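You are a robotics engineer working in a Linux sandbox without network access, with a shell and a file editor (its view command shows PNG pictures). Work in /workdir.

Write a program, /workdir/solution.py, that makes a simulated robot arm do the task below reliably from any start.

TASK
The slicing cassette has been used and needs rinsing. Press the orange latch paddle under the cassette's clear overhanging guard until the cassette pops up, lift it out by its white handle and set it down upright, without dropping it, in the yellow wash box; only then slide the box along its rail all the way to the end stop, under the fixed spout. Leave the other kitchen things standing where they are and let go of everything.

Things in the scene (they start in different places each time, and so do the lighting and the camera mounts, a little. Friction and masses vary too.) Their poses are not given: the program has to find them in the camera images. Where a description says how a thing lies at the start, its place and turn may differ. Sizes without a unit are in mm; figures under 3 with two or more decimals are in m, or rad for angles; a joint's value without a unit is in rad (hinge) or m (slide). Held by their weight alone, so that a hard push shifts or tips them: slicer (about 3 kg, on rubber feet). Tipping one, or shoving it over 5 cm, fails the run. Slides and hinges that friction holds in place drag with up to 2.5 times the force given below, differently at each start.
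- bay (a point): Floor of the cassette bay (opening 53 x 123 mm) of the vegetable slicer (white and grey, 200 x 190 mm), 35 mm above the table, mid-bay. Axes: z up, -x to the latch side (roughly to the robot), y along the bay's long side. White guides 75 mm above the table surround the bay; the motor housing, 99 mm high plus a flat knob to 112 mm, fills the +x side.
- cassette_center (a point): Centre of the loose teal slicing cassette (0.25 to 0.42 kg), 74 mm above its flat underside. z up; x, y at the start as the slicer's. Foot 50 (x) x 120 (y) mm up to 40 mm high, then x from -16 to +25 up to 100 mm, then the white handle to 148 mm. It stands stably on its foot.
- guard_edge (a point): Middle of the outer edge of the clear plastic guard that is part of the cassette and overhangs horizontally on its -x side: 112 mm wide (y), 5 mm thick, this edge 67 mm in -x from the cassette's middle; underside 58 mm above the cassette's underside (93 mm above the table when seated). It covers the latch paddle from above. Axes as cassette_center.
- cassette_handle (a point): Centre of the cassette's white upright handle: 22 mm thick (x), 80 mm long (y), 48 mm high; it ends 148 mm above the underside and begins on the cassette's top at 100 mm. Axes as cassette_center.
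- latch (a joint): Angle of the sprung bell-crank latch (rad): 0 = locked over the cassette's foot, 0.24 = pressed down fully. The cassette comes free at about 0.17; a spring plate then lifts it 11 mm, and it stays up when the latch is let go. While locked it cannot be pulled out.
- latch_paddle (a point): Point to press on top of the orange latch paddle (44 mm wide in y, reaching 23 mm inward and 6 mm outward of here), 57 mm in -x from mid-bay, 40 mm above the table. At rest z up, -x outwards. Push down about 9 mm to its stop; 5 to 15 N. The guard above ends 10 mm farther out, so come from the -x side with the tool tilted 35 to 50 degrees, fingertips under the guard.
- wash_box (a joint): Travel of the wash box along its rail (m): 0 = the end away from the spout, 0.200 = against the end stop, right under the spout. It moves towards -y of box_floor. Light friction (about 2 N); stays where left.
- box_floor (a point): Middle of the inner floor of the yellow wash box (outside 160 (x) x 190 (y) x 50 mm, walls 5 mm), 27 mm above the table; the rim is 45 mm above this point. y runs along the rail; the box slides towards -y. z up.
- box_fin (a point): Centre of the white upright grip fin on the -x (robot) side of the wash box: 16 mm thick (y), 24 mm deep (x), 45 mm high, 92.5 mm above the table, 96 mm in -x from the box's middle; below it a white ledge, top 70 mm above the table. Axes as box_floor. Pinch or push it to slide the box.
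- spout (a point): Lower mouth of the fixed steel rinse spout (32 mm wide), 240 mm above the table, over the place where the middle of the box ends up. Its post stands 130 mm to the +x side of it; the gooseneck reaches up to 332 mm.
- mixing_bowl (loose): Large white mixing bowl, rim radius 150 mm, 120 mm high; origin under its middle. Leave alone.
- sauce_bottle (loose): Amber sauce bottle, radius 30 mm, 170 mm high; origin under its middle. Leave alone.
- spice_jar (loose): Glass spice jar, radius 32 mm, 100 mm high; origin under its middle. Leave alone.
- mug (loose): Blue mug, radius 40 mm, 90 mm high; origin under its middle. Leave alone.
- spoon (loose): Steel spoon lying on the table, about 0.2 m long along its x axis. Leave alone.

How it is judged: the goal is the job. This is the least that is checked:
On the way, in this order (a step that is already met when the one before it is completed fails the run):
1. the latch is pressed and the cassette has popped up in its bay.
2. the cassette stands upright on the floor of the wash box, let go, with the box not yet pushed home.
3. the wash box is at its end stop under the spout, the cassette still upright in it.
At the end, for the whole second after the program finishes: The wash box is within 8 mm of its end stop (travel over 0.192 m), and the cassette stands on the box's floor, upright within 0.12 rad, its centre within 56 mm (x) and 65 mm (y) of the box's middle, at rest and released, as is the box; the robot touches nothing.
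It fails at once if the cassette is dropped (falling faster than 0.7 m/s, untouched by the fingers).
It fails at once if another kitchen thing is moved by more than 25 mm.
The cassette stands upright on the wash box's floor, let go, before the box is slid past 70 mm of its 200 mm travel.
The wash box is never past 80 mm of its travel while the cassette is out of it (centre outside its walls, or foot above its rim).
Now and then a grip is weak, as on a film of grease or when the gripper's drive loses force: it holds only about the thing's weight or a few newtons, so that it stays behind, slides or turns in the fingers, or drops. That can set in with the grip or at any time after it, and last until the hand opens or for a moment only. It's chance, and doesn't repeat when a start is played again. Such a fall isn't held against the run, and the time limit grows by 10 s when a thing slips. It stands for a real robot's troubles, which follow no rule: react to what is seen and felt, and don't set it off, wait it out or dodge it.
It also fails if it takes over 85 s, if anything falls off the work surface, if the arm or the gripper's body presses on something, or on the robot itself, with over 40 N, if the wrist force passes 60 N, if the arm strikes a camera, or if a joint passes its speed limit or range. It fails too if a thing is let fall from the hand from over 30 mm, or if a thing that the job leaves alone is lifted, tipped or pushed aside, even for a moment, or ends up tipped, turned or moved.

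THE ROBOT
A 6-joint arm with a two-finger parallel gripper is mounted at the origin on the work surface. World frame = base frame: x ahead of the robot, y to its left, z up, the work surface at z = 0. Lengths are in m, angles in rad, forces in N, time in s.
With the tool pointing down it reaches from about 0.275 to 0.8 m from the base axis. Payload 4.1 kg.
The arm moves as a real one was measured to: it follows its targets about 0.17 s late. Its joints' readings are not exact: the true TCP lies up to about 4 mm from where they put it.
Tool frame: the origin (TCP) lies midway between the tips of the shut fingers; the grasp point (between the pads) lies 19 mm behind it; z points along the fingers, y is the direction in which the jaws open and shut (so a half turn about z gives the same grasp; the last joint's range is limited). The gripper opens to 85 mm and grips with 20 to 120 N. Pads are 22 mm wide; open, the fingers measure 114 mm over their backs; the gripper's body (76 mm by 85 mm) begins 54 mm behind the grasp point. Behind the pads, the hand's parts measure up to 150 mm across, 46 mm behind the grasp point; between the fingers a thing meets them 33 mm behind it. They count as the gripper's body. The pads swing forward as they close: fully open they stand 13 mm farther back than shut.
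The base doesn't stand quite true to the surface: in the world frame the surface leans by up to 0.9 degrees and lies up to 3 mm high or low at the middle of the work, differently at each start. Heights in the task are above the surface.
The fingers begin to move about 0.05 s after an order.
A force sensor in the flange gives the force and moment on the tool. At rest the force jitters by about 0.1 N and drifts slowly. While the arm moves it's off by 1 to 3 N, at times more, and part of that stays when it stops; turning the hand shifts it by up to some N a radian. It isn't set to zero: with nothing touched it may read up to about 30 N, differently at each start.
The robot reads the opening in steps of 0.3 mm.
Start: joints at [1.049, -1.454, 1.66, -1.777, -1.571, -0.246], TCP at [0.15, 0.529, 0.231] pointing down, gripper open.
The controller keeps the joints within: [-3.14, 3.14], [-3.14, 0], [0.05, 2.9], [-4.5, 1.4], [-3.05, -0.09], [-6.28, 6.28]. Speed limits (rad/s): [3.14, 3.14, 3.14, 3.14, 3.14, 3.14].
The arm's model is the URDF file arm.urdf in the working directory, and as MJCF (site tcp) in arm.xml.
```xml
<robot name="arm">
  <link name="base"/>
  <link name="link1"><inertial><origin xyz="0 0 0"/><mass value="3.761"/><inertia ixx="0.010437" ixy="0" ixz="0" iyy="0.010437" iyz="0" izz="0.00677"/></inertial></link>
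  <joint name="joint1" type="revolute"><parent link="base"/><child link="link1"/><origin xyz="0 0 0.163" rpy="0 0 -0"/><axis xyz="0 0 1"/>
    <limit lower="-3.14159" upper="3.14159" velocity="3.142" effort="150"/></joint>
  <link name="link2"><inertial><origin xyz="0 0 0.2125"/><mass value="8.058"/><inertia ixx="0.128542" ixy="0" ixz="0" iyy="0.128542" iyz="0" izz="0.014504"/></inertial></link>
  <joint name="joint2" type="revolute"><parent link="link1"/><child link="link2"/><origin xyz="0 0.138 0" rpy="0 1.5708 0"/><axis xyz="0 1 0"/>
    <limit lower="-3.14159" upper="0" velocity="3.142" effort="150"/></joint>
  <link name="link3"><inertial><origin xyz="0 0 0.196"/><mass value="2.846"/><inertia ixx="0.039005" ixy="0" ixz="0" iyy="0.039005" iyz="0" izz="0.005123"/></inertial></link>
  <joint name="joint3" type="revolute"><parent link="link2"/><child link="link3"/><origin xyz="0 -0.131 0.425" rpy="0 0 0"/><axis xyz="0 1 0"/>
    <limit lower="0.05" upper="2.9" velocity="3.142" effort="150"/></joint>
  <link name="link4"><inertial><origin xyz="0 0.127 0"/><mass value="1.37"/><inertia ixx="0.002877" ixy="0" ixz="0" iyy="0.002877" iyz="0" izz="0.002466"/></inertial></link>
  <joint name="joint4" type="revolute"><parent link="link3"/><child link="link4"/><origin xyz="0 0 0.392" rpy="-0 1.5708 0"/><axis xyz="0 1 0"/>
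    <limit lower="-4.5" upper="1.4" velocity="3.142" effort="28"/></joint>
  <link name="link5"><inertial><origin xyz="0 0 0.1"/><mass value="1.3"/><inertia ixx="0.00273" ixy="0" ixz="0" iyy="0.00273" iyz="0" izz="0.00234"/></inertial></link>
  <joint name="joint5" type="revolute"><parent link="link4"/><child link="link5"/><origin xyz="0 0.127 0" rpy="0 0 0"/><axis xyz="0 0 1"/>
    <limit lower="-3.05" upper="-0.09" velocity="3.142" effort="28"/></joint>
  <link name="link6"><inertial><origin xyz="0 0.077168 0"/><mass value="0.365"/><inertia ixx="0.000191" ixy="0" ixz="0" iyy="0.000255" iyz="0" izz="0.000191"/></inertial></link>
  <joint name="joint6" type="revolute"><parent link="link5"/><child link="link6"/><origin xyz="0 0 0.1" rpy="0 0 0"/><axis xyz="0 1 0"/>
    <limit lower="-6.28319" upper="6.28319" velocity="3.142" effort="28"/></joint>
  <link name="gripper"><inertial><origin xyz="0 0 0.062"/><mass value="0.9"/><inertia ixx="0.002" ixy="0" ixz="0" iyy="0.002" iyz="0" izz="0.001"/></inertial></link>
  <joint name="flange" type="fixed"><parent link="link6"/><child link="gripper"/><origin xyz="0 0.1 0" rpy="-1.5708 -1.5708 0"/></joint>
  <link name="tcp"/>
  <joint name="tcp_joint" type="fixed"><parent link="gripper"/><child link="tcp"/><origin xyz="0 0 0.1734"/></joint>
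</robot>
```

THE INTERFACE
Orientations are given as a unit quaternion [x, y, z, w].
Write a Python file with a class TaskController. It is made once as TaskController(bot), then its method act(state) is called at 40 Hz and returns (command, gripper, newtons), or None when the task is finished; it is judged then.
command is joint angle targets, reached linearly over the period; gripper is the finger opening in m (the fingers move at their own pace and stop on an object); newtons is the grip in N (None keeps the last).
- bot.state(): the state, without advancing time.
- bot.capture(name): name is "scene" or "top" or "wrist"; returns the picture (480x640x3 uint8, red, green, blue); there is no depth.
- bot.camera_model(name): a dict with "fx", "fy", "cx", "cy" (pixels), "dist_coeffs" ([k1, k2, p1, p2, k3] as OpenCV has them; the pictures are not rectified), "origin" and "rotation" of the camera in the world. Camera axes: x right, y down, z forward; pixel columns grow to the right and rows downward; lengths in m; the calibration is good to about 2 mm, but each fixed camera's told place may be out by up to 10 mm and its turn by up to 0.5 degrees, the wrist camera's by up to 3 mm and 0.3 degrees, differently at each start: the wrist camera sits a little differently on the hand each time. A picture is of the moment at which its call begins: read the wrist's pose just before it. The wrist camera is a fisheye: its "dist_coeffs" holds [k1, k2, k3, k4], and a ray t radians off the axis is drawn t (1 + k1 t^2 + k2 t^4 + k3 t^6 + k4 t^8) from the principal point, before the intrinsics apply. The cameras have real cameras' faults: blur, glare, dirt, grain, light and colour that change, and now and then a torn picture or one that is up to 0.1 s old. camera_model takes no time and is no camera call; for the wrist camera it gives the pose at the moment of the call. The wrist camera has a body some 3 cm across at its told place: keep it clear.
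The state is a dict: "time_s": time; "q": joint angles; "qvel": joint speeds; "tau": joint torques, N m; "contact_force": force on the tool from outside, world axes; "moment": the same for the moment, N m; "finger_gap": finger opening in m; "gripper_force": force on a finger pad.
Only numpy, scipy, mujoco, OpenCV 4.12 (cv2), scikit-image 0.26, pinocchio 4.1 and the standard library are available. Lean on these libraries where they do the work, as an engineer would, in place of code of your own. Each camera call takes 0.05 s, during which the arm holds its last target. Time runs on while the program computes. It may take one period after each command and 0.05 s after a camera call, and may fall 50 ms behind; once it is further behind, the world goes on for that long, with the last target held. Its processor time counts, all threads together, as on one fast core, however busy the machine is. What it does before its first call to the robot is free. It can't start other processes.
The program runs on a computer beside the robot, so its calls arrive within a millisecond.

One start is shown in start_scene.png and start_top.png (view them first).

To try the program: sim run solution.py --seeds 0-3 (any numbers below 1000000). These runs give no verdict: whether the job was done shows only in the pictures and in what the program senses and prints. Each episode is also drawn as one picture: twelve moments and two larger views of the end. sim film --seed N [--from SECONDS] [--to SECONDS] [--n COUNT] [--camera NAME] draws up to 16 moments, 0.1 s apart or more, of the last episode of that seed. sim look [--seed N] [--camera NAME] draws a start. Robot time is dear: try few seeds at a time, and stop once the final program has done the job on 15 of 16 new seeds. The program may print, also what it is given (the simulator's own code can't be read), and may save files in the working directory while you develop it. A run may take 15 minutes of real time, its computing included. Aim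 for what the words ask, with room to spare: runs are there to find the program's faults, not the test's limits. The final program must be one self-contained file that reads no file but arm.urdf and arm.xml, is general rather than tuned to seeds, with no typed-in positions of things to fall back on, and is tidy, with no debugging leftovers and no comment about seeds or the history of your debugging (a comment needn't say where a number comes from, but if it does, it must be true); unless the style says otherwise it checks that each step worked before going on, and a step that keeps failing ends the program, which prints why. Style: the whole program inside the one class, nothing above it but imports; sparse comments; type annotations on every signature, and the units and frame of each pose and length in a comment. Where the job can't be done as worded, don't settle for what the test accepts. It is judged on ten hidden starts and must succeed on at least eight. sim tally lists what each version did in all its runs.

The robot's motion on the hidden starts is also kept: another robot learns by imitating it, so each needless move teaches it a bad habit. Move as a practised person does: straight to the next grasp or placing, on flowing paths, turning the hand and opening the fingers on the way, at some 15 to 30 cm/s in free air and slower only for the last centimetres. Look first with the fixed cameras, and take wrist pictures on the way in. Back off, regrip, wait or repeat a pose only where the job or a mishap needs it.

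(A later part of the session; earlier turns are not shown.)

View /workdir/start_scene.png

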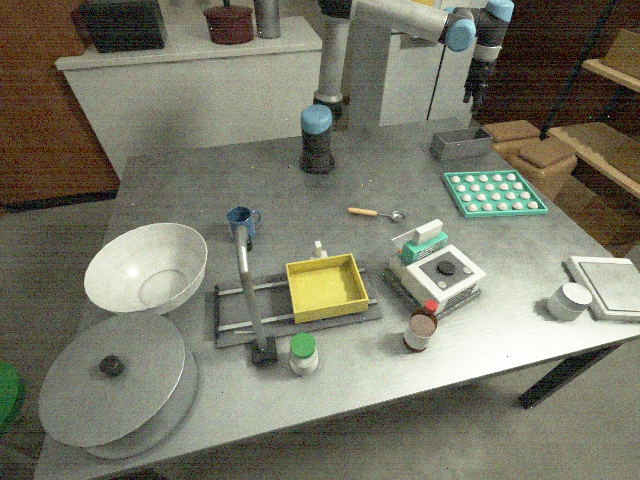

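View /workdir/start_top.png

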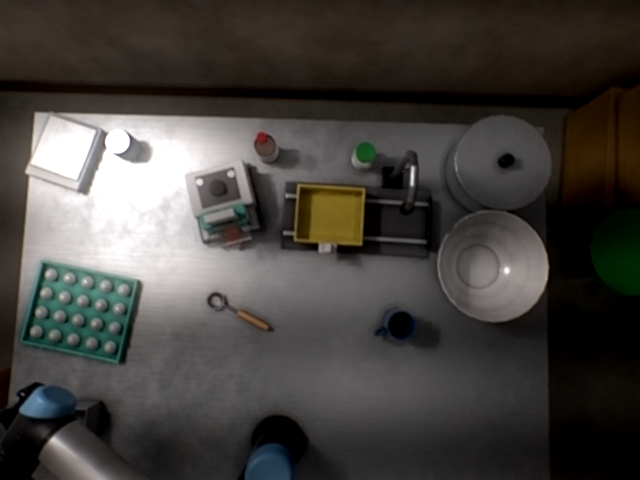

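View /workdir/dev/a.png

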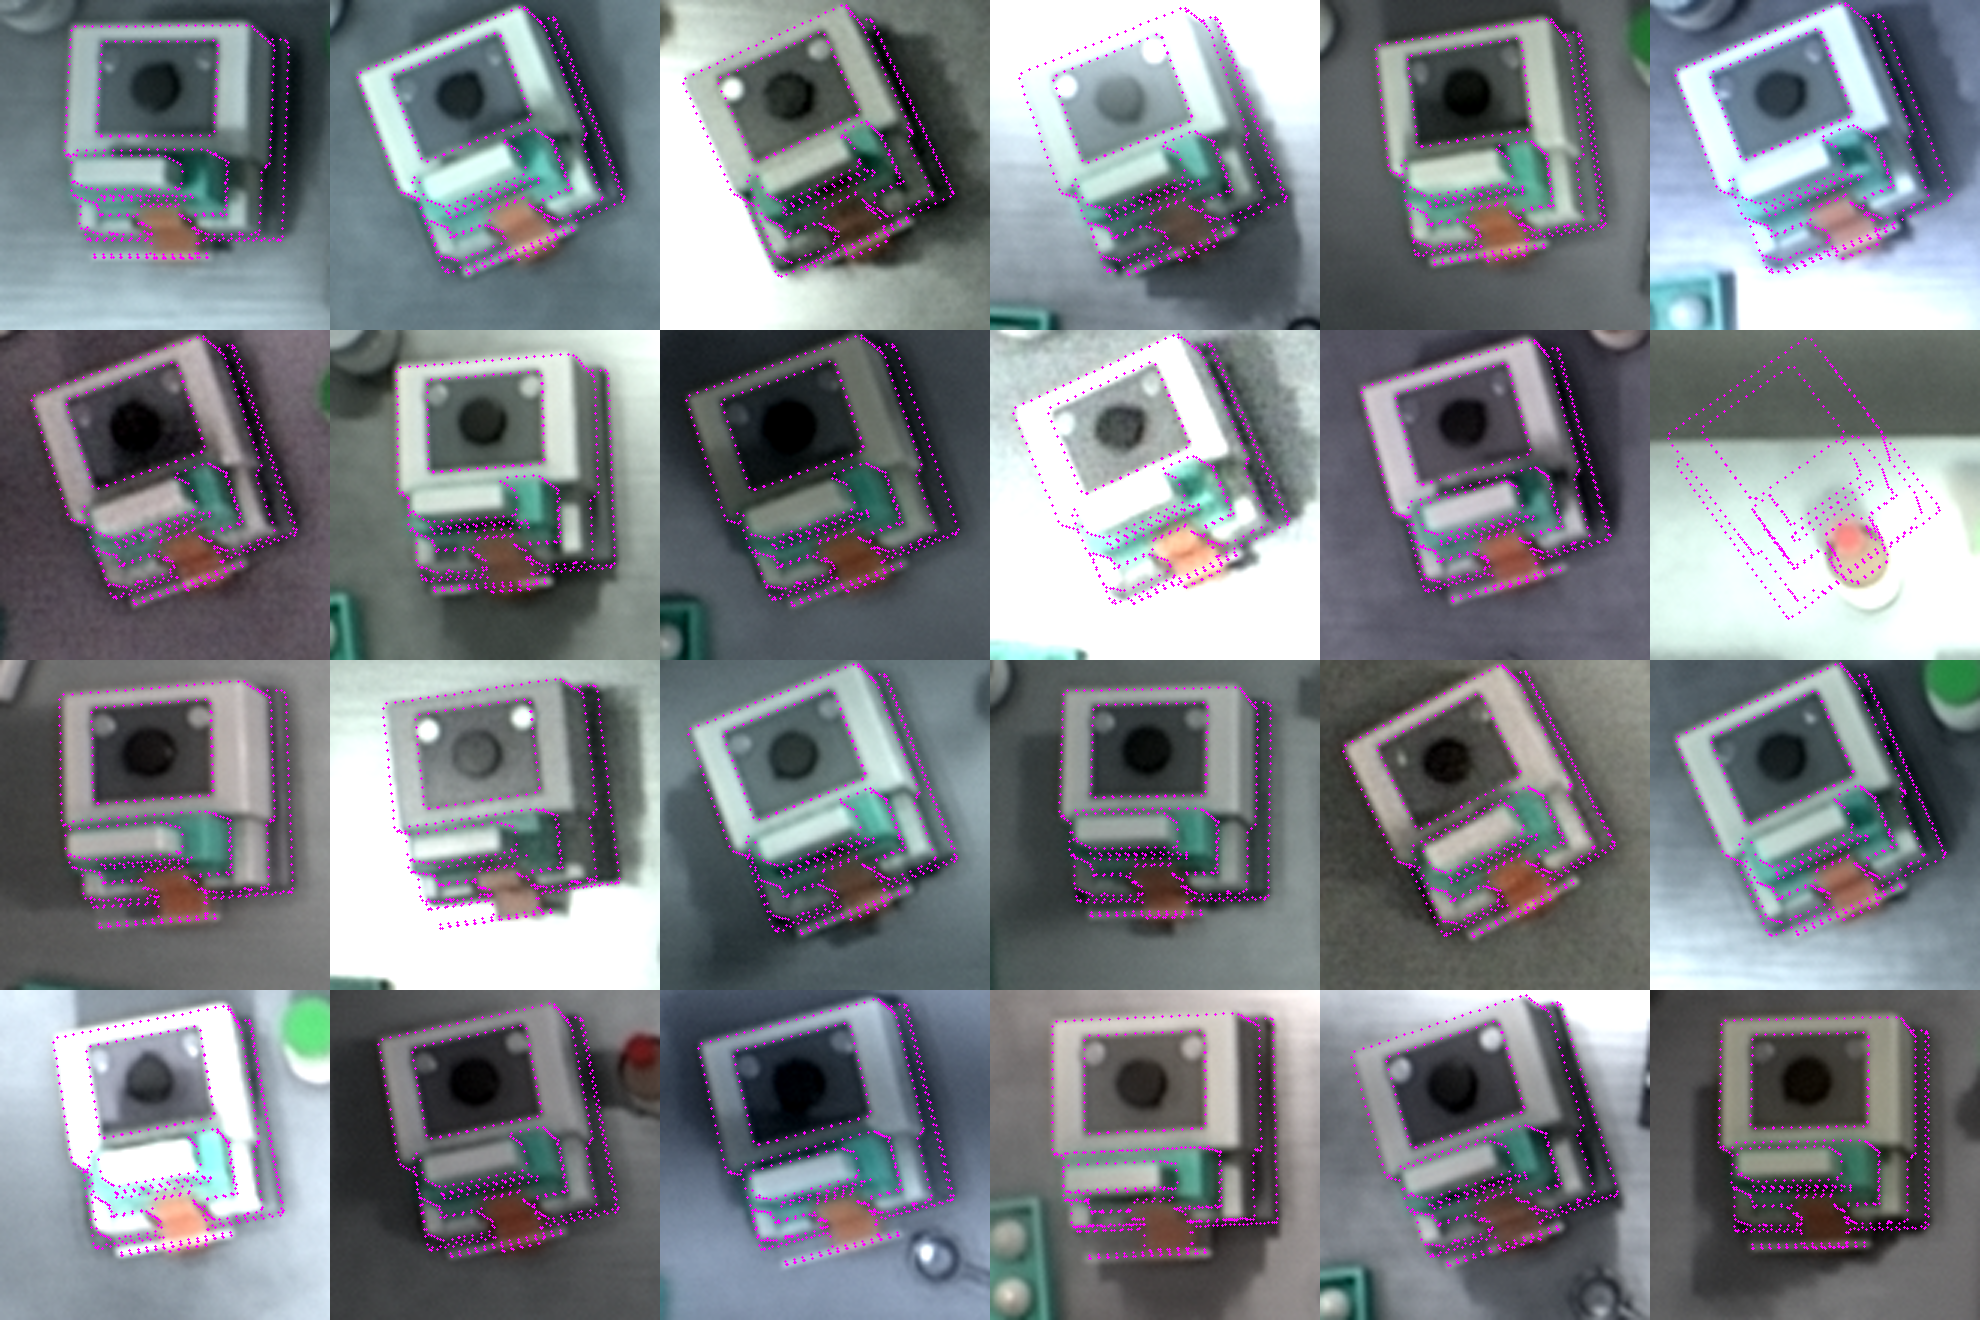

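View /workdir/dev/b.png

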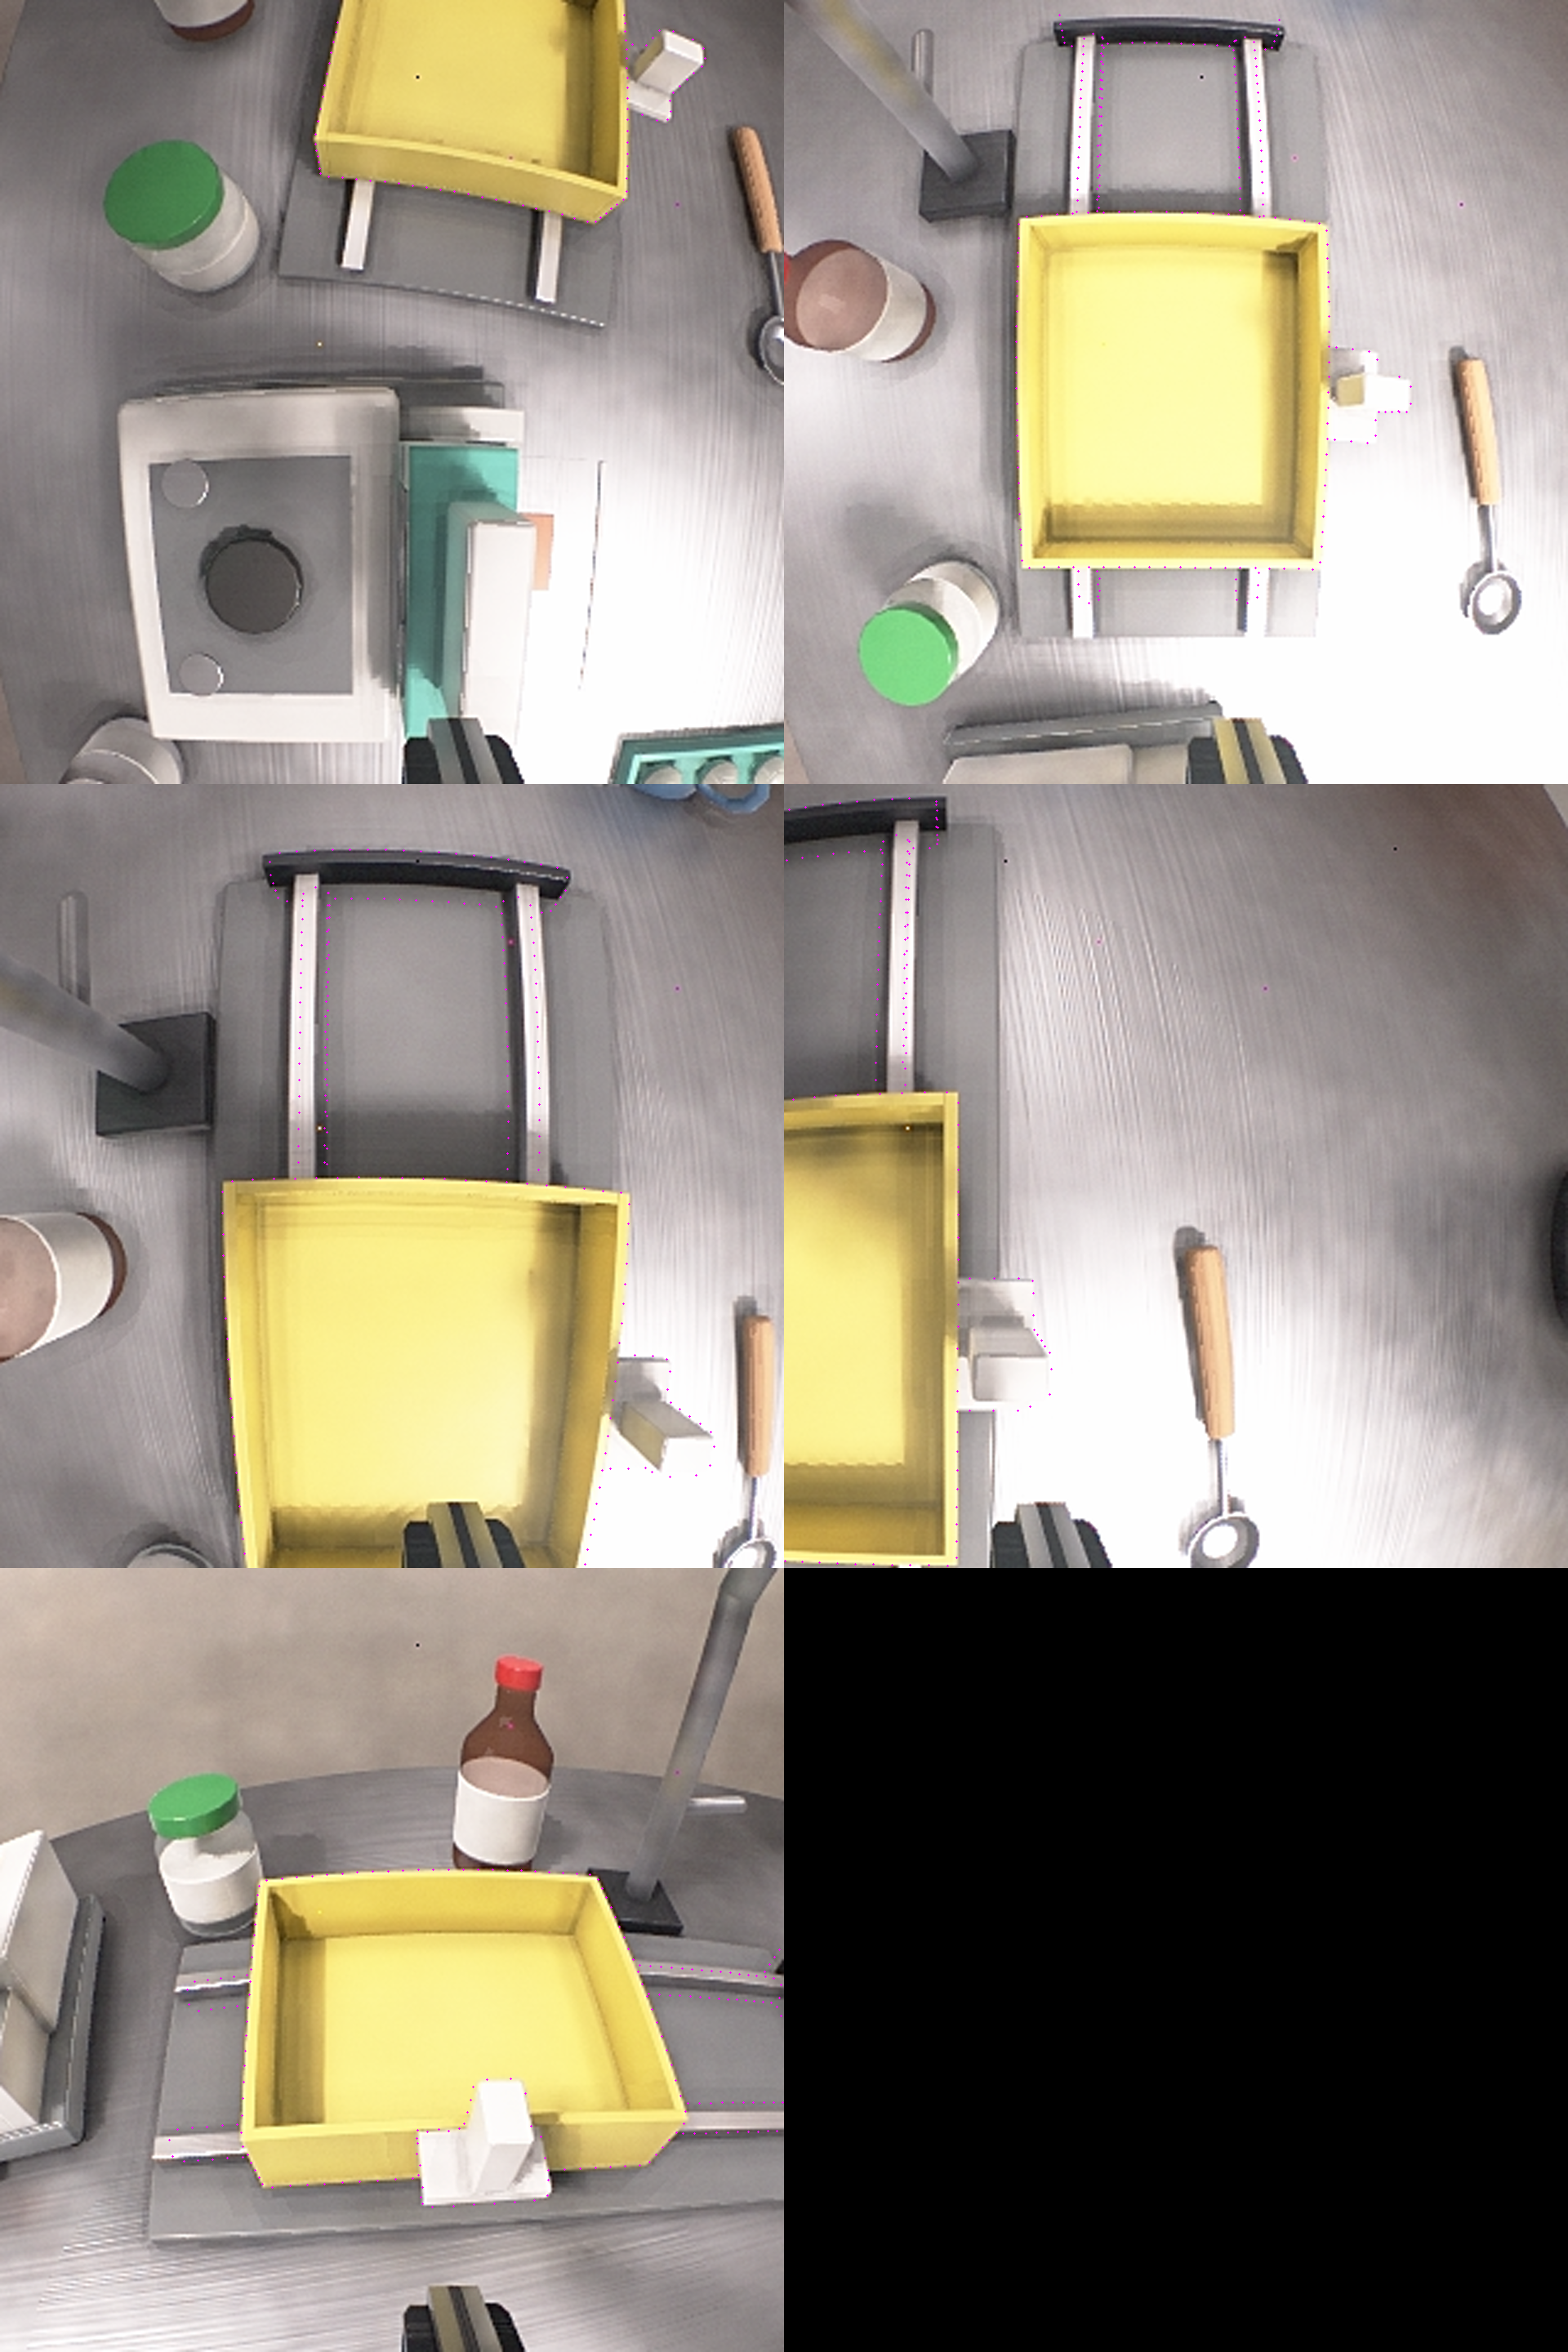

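```bash
cd /workdir; cat > dev/t2.py <<'E'
from u import *;from vis import V
v=V();cv2.setNumThreads(1)
W,G,D,T,O,Y=range(6)
log,pics=pickle.load(open('data/survey.pkl','rb'));S=[v.mkview(p[1],p[2]) for p in pics if p[0]=='s']
P=dict(bx=-42,bz=20,h0=28,h1=150,hy=85,p0=45,p1=135,py=55,gx=-38,gy=77,gi=28,pz=35,a1=-28,ay=20,az=82,k1=-19,kz=76,wy=45,w0=72,w1=92,r0=-68,r1=-65,ry=56,rz0=59,rz1=62,hz=98,wx=-16.5)
def mk(P):
    globals().update(P)
    return v.shape([(bx,bx+200,-95,95,4,bz,G),(h0,h1,-hy,hy,bz,hz,W),(p0,p1,-py,py,hz,hz+1,G),(gx,h0,61.5,gy,bz,75,W),(gx,h0,-gy,-61.5,bz,75,W),(gx,-26.5,gi,62,bz,75,W),(gx,-26.5,-62,-gi,bz,75,W),(-63,-34,-22,22,pz,40,O),(-34,a1,-ay,ay,pz,az,O),(-34,k1,-ay,ay,kz,az,O),
    (-25,25,-60,60,35,75,T),(-16,25,-60,60,75,135,T),(-11,11,-40,40,135,183,W),(wx,-16,-wy,wy,w0+35,w1+35,G),(r0,r1,-ry,ry,rz0+35,rz1+35,W)],.004)
def score(sh,views,poses,oth=lambda i:[]):
    t=0
    for i,(w,p) in enumerate(zip(views,poses)):
        o=v.outline(w,sh,p,oth(i))
        s=v.edge_strength(w,v.project(w,v.transform(p,o[0]))[0],o[1],o[2],np.linspace(-4,4,17))[:,8];t+=np.sqrt(s).mean()
    return t
def descend(P,f,steps):
    for k in P:
        P[k]=max([P[k]+d for d in steps],key=lambda x:f({**P,k:x}))
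views=S[:8];poses=[v.pose((.63,.319,.002))]*8
for it in range(4):
    r=[v.fit(w,mk(P),p,(.003,.003,.003,.01,.01,.01)) for w,p in zip(views,poses)];poses=[a for a,b in r]
    descend(P,lambda P:score(mk(P),views,poses),(0,-3,-2,-1,1,2,3) if it<2 else (0,-1,-.5,.5,1));print(P)
for a,b in r: print(ps(a),b)
box=v.shape(v.BOX);views=[S[i] for i in (0,2,8,9,10,11)]
poses=[v.fit(w,box,v.pose((.606,.016,0),(0,0,-.12)),(.004,.004,.003,.01,.01,.01))[0] for w in views]
Q=dict(sx=75,s0=-280,s1=-270,sz=35,z0=8,b0=48,b1=62,bz=21,by=150)
def mr(Q): return v.shape([(-Q['sx'],Q['sx'],Q['s0'],Q['s1'],Q['z0'],Q['sz'],D),(Q['b0'],Q['b1'],Q['s1'],Q['by'],Q['bz']-1,Q['bz'],W),(-Q['b1'],-Q['b0'],Q['s1'],Q['by'],Q['bz']-1,Q['bz'],W)],.004)
f=lambda Q:score(mr(Q),views,poses,lambda i:[(box,poses[i])])
for s in (-262,-270,-278,-286,-294):
    q={**Q,'s1':s,'s0':s-10}
    for it in range(5): descend(q,f,(0,-5,-3,-2,-1,1,2,3,5))
    print(q,f(q))
E
OMP_NUM_THREADS=1 python3 dev/t2.py
```

```text
{'bx': -44, 'bz': 21, 'h0': 26, 'h1': 150, 'hy': 85, 'p0': 46, 'p1': 137, 'py': 56, 'gx': -38, 'gy': 77, 'gi': 31, 'pz': 32, 'a1': -29, 'ay': 20, 'az': 83, 'k1': -20, 'kz': 75, 'wy': 45, 'w0': 72, 'w1': 92, 'r0': -65, 'r1': -65, 'ry': 53, 'rz0': 62, 'rz1': 62, 'hz': 98, 'wx': -16.5}
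{'bx': -44, 'bz': 20, 'h0': 24, 'h1': 151, 'hy': 85, 'p0': 47, 'p1': 137, 'py': 56, 'gx': -39, 'gy': 77, 'gi': 32, 'pz': 32, 'a1': -29, 'ay': 20, 'az': 83, 'k1': -20, 'kz': 75, 'wy': 45, 'w0': 72, 'w1': 92, 'r0': -65, 'r1': -65, 'ry': 55, 'rz0': 62, 'rz1': 62, 'hz': 97, 'wx': -16.5}
{'bx': -44.5, 'bz': 19.5, 'h0': 24, 'h1': 151, 'hy': 84.5, 'p0': 47, 'p1': 137.5, 'py': 56, 'gx': -39, 'gy': 77, 'gi': 32, 'pz': 31.5, 'a1': -28.5, 'ay': 20, 'az': 83, 'k1': -19.5, 'kz': 74.5, 'wy': 45.5, 'w0': 72.5, 'w1': 91.5, 'r0': -65, 'r1': -65, 'ry': 55, 'rz0': 61.5, 'rz1': 62, 'hz': 97, 'wx': -16.5}
{'bx': -44.5, 'bz': 19.5, 'h0': 24, 'h1': 151, 'hy': 84.5, 'p0': 47, 'p1': 137.5, 'py': 56, 'gx': -39, 'gy': 77, 'gi': 32.5, 'pz': 32.0, 'a1': -28.5, 'ay': 20.5, 'az': 82.5, 'k1': -19.5, 'kz': 74.5, 'wy': 45.5, 'w0': 72.5, 'w1': 91.5, 'r0': -65, 'r1': -65, 'ry': 56, 'rz0': 61.5, 'rz1': 62, 'hz': 97, 'wx': -16.5}
[630.4 319.2   1.4] [0.4 0.  0.3] 0.8389154704944178
[630.4 318.9   1.8] [0.4 0.1 0.2] 0.78719723183391
[630.4 319.5   2.6] [0.6 1.  0.3] 0.790268456375839
[632.9 317.7   1.8] [ 0.3 -0.5  0.3] 0.6742770167427702
[629.5 321.1   1.5] [0.6 0.3 0.4] 0.708092485549133
[628.6 320.8   3.8] [0.6 0.1 0.1] 0.8118609406952966
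[629.4 317.8   4.9] [1.  0.3 0.2] 0.7182320441988951
[633.3 321.3   3.8] [-0.2 -0.6  0.1] 0.6765873015873016
{'sx': 75, 's0': -269, 's1': -263, 'sz': 34, 'z0': 9, 'b0': 49, 'b1': 60, 'bz': 21, 'by': 152} 33.146327182387715
{'sx': 74, 's0': -273, 's1': -262, 'sz': 30, 'z0': 10, 'b0': 49, 'b1': 60, 'bz': 21, 'by': 152} 33.350662658245945
{'sx': 50, 's0': -276, 's1': -263, 'sz': 26, 'z0': 8, 'b0': 49, 'b1': 60, 'bz': 21, 'by': 152} 32.74783806373492
{'sx': 52, 's0': -282, 's1': -269, 'sz': 22, 'z0': 2, 'b0': 49, 'b1': 60, 'bz': 21, 'by': 152} 31.031323799279164
{'sx': 50, 's0': -299, 's1': -293, 'sz': 22, 'z0': 16, 'b0': 49, 'b1': 60, 'bz': 21, 'by': 153} 28.248856669463102
```

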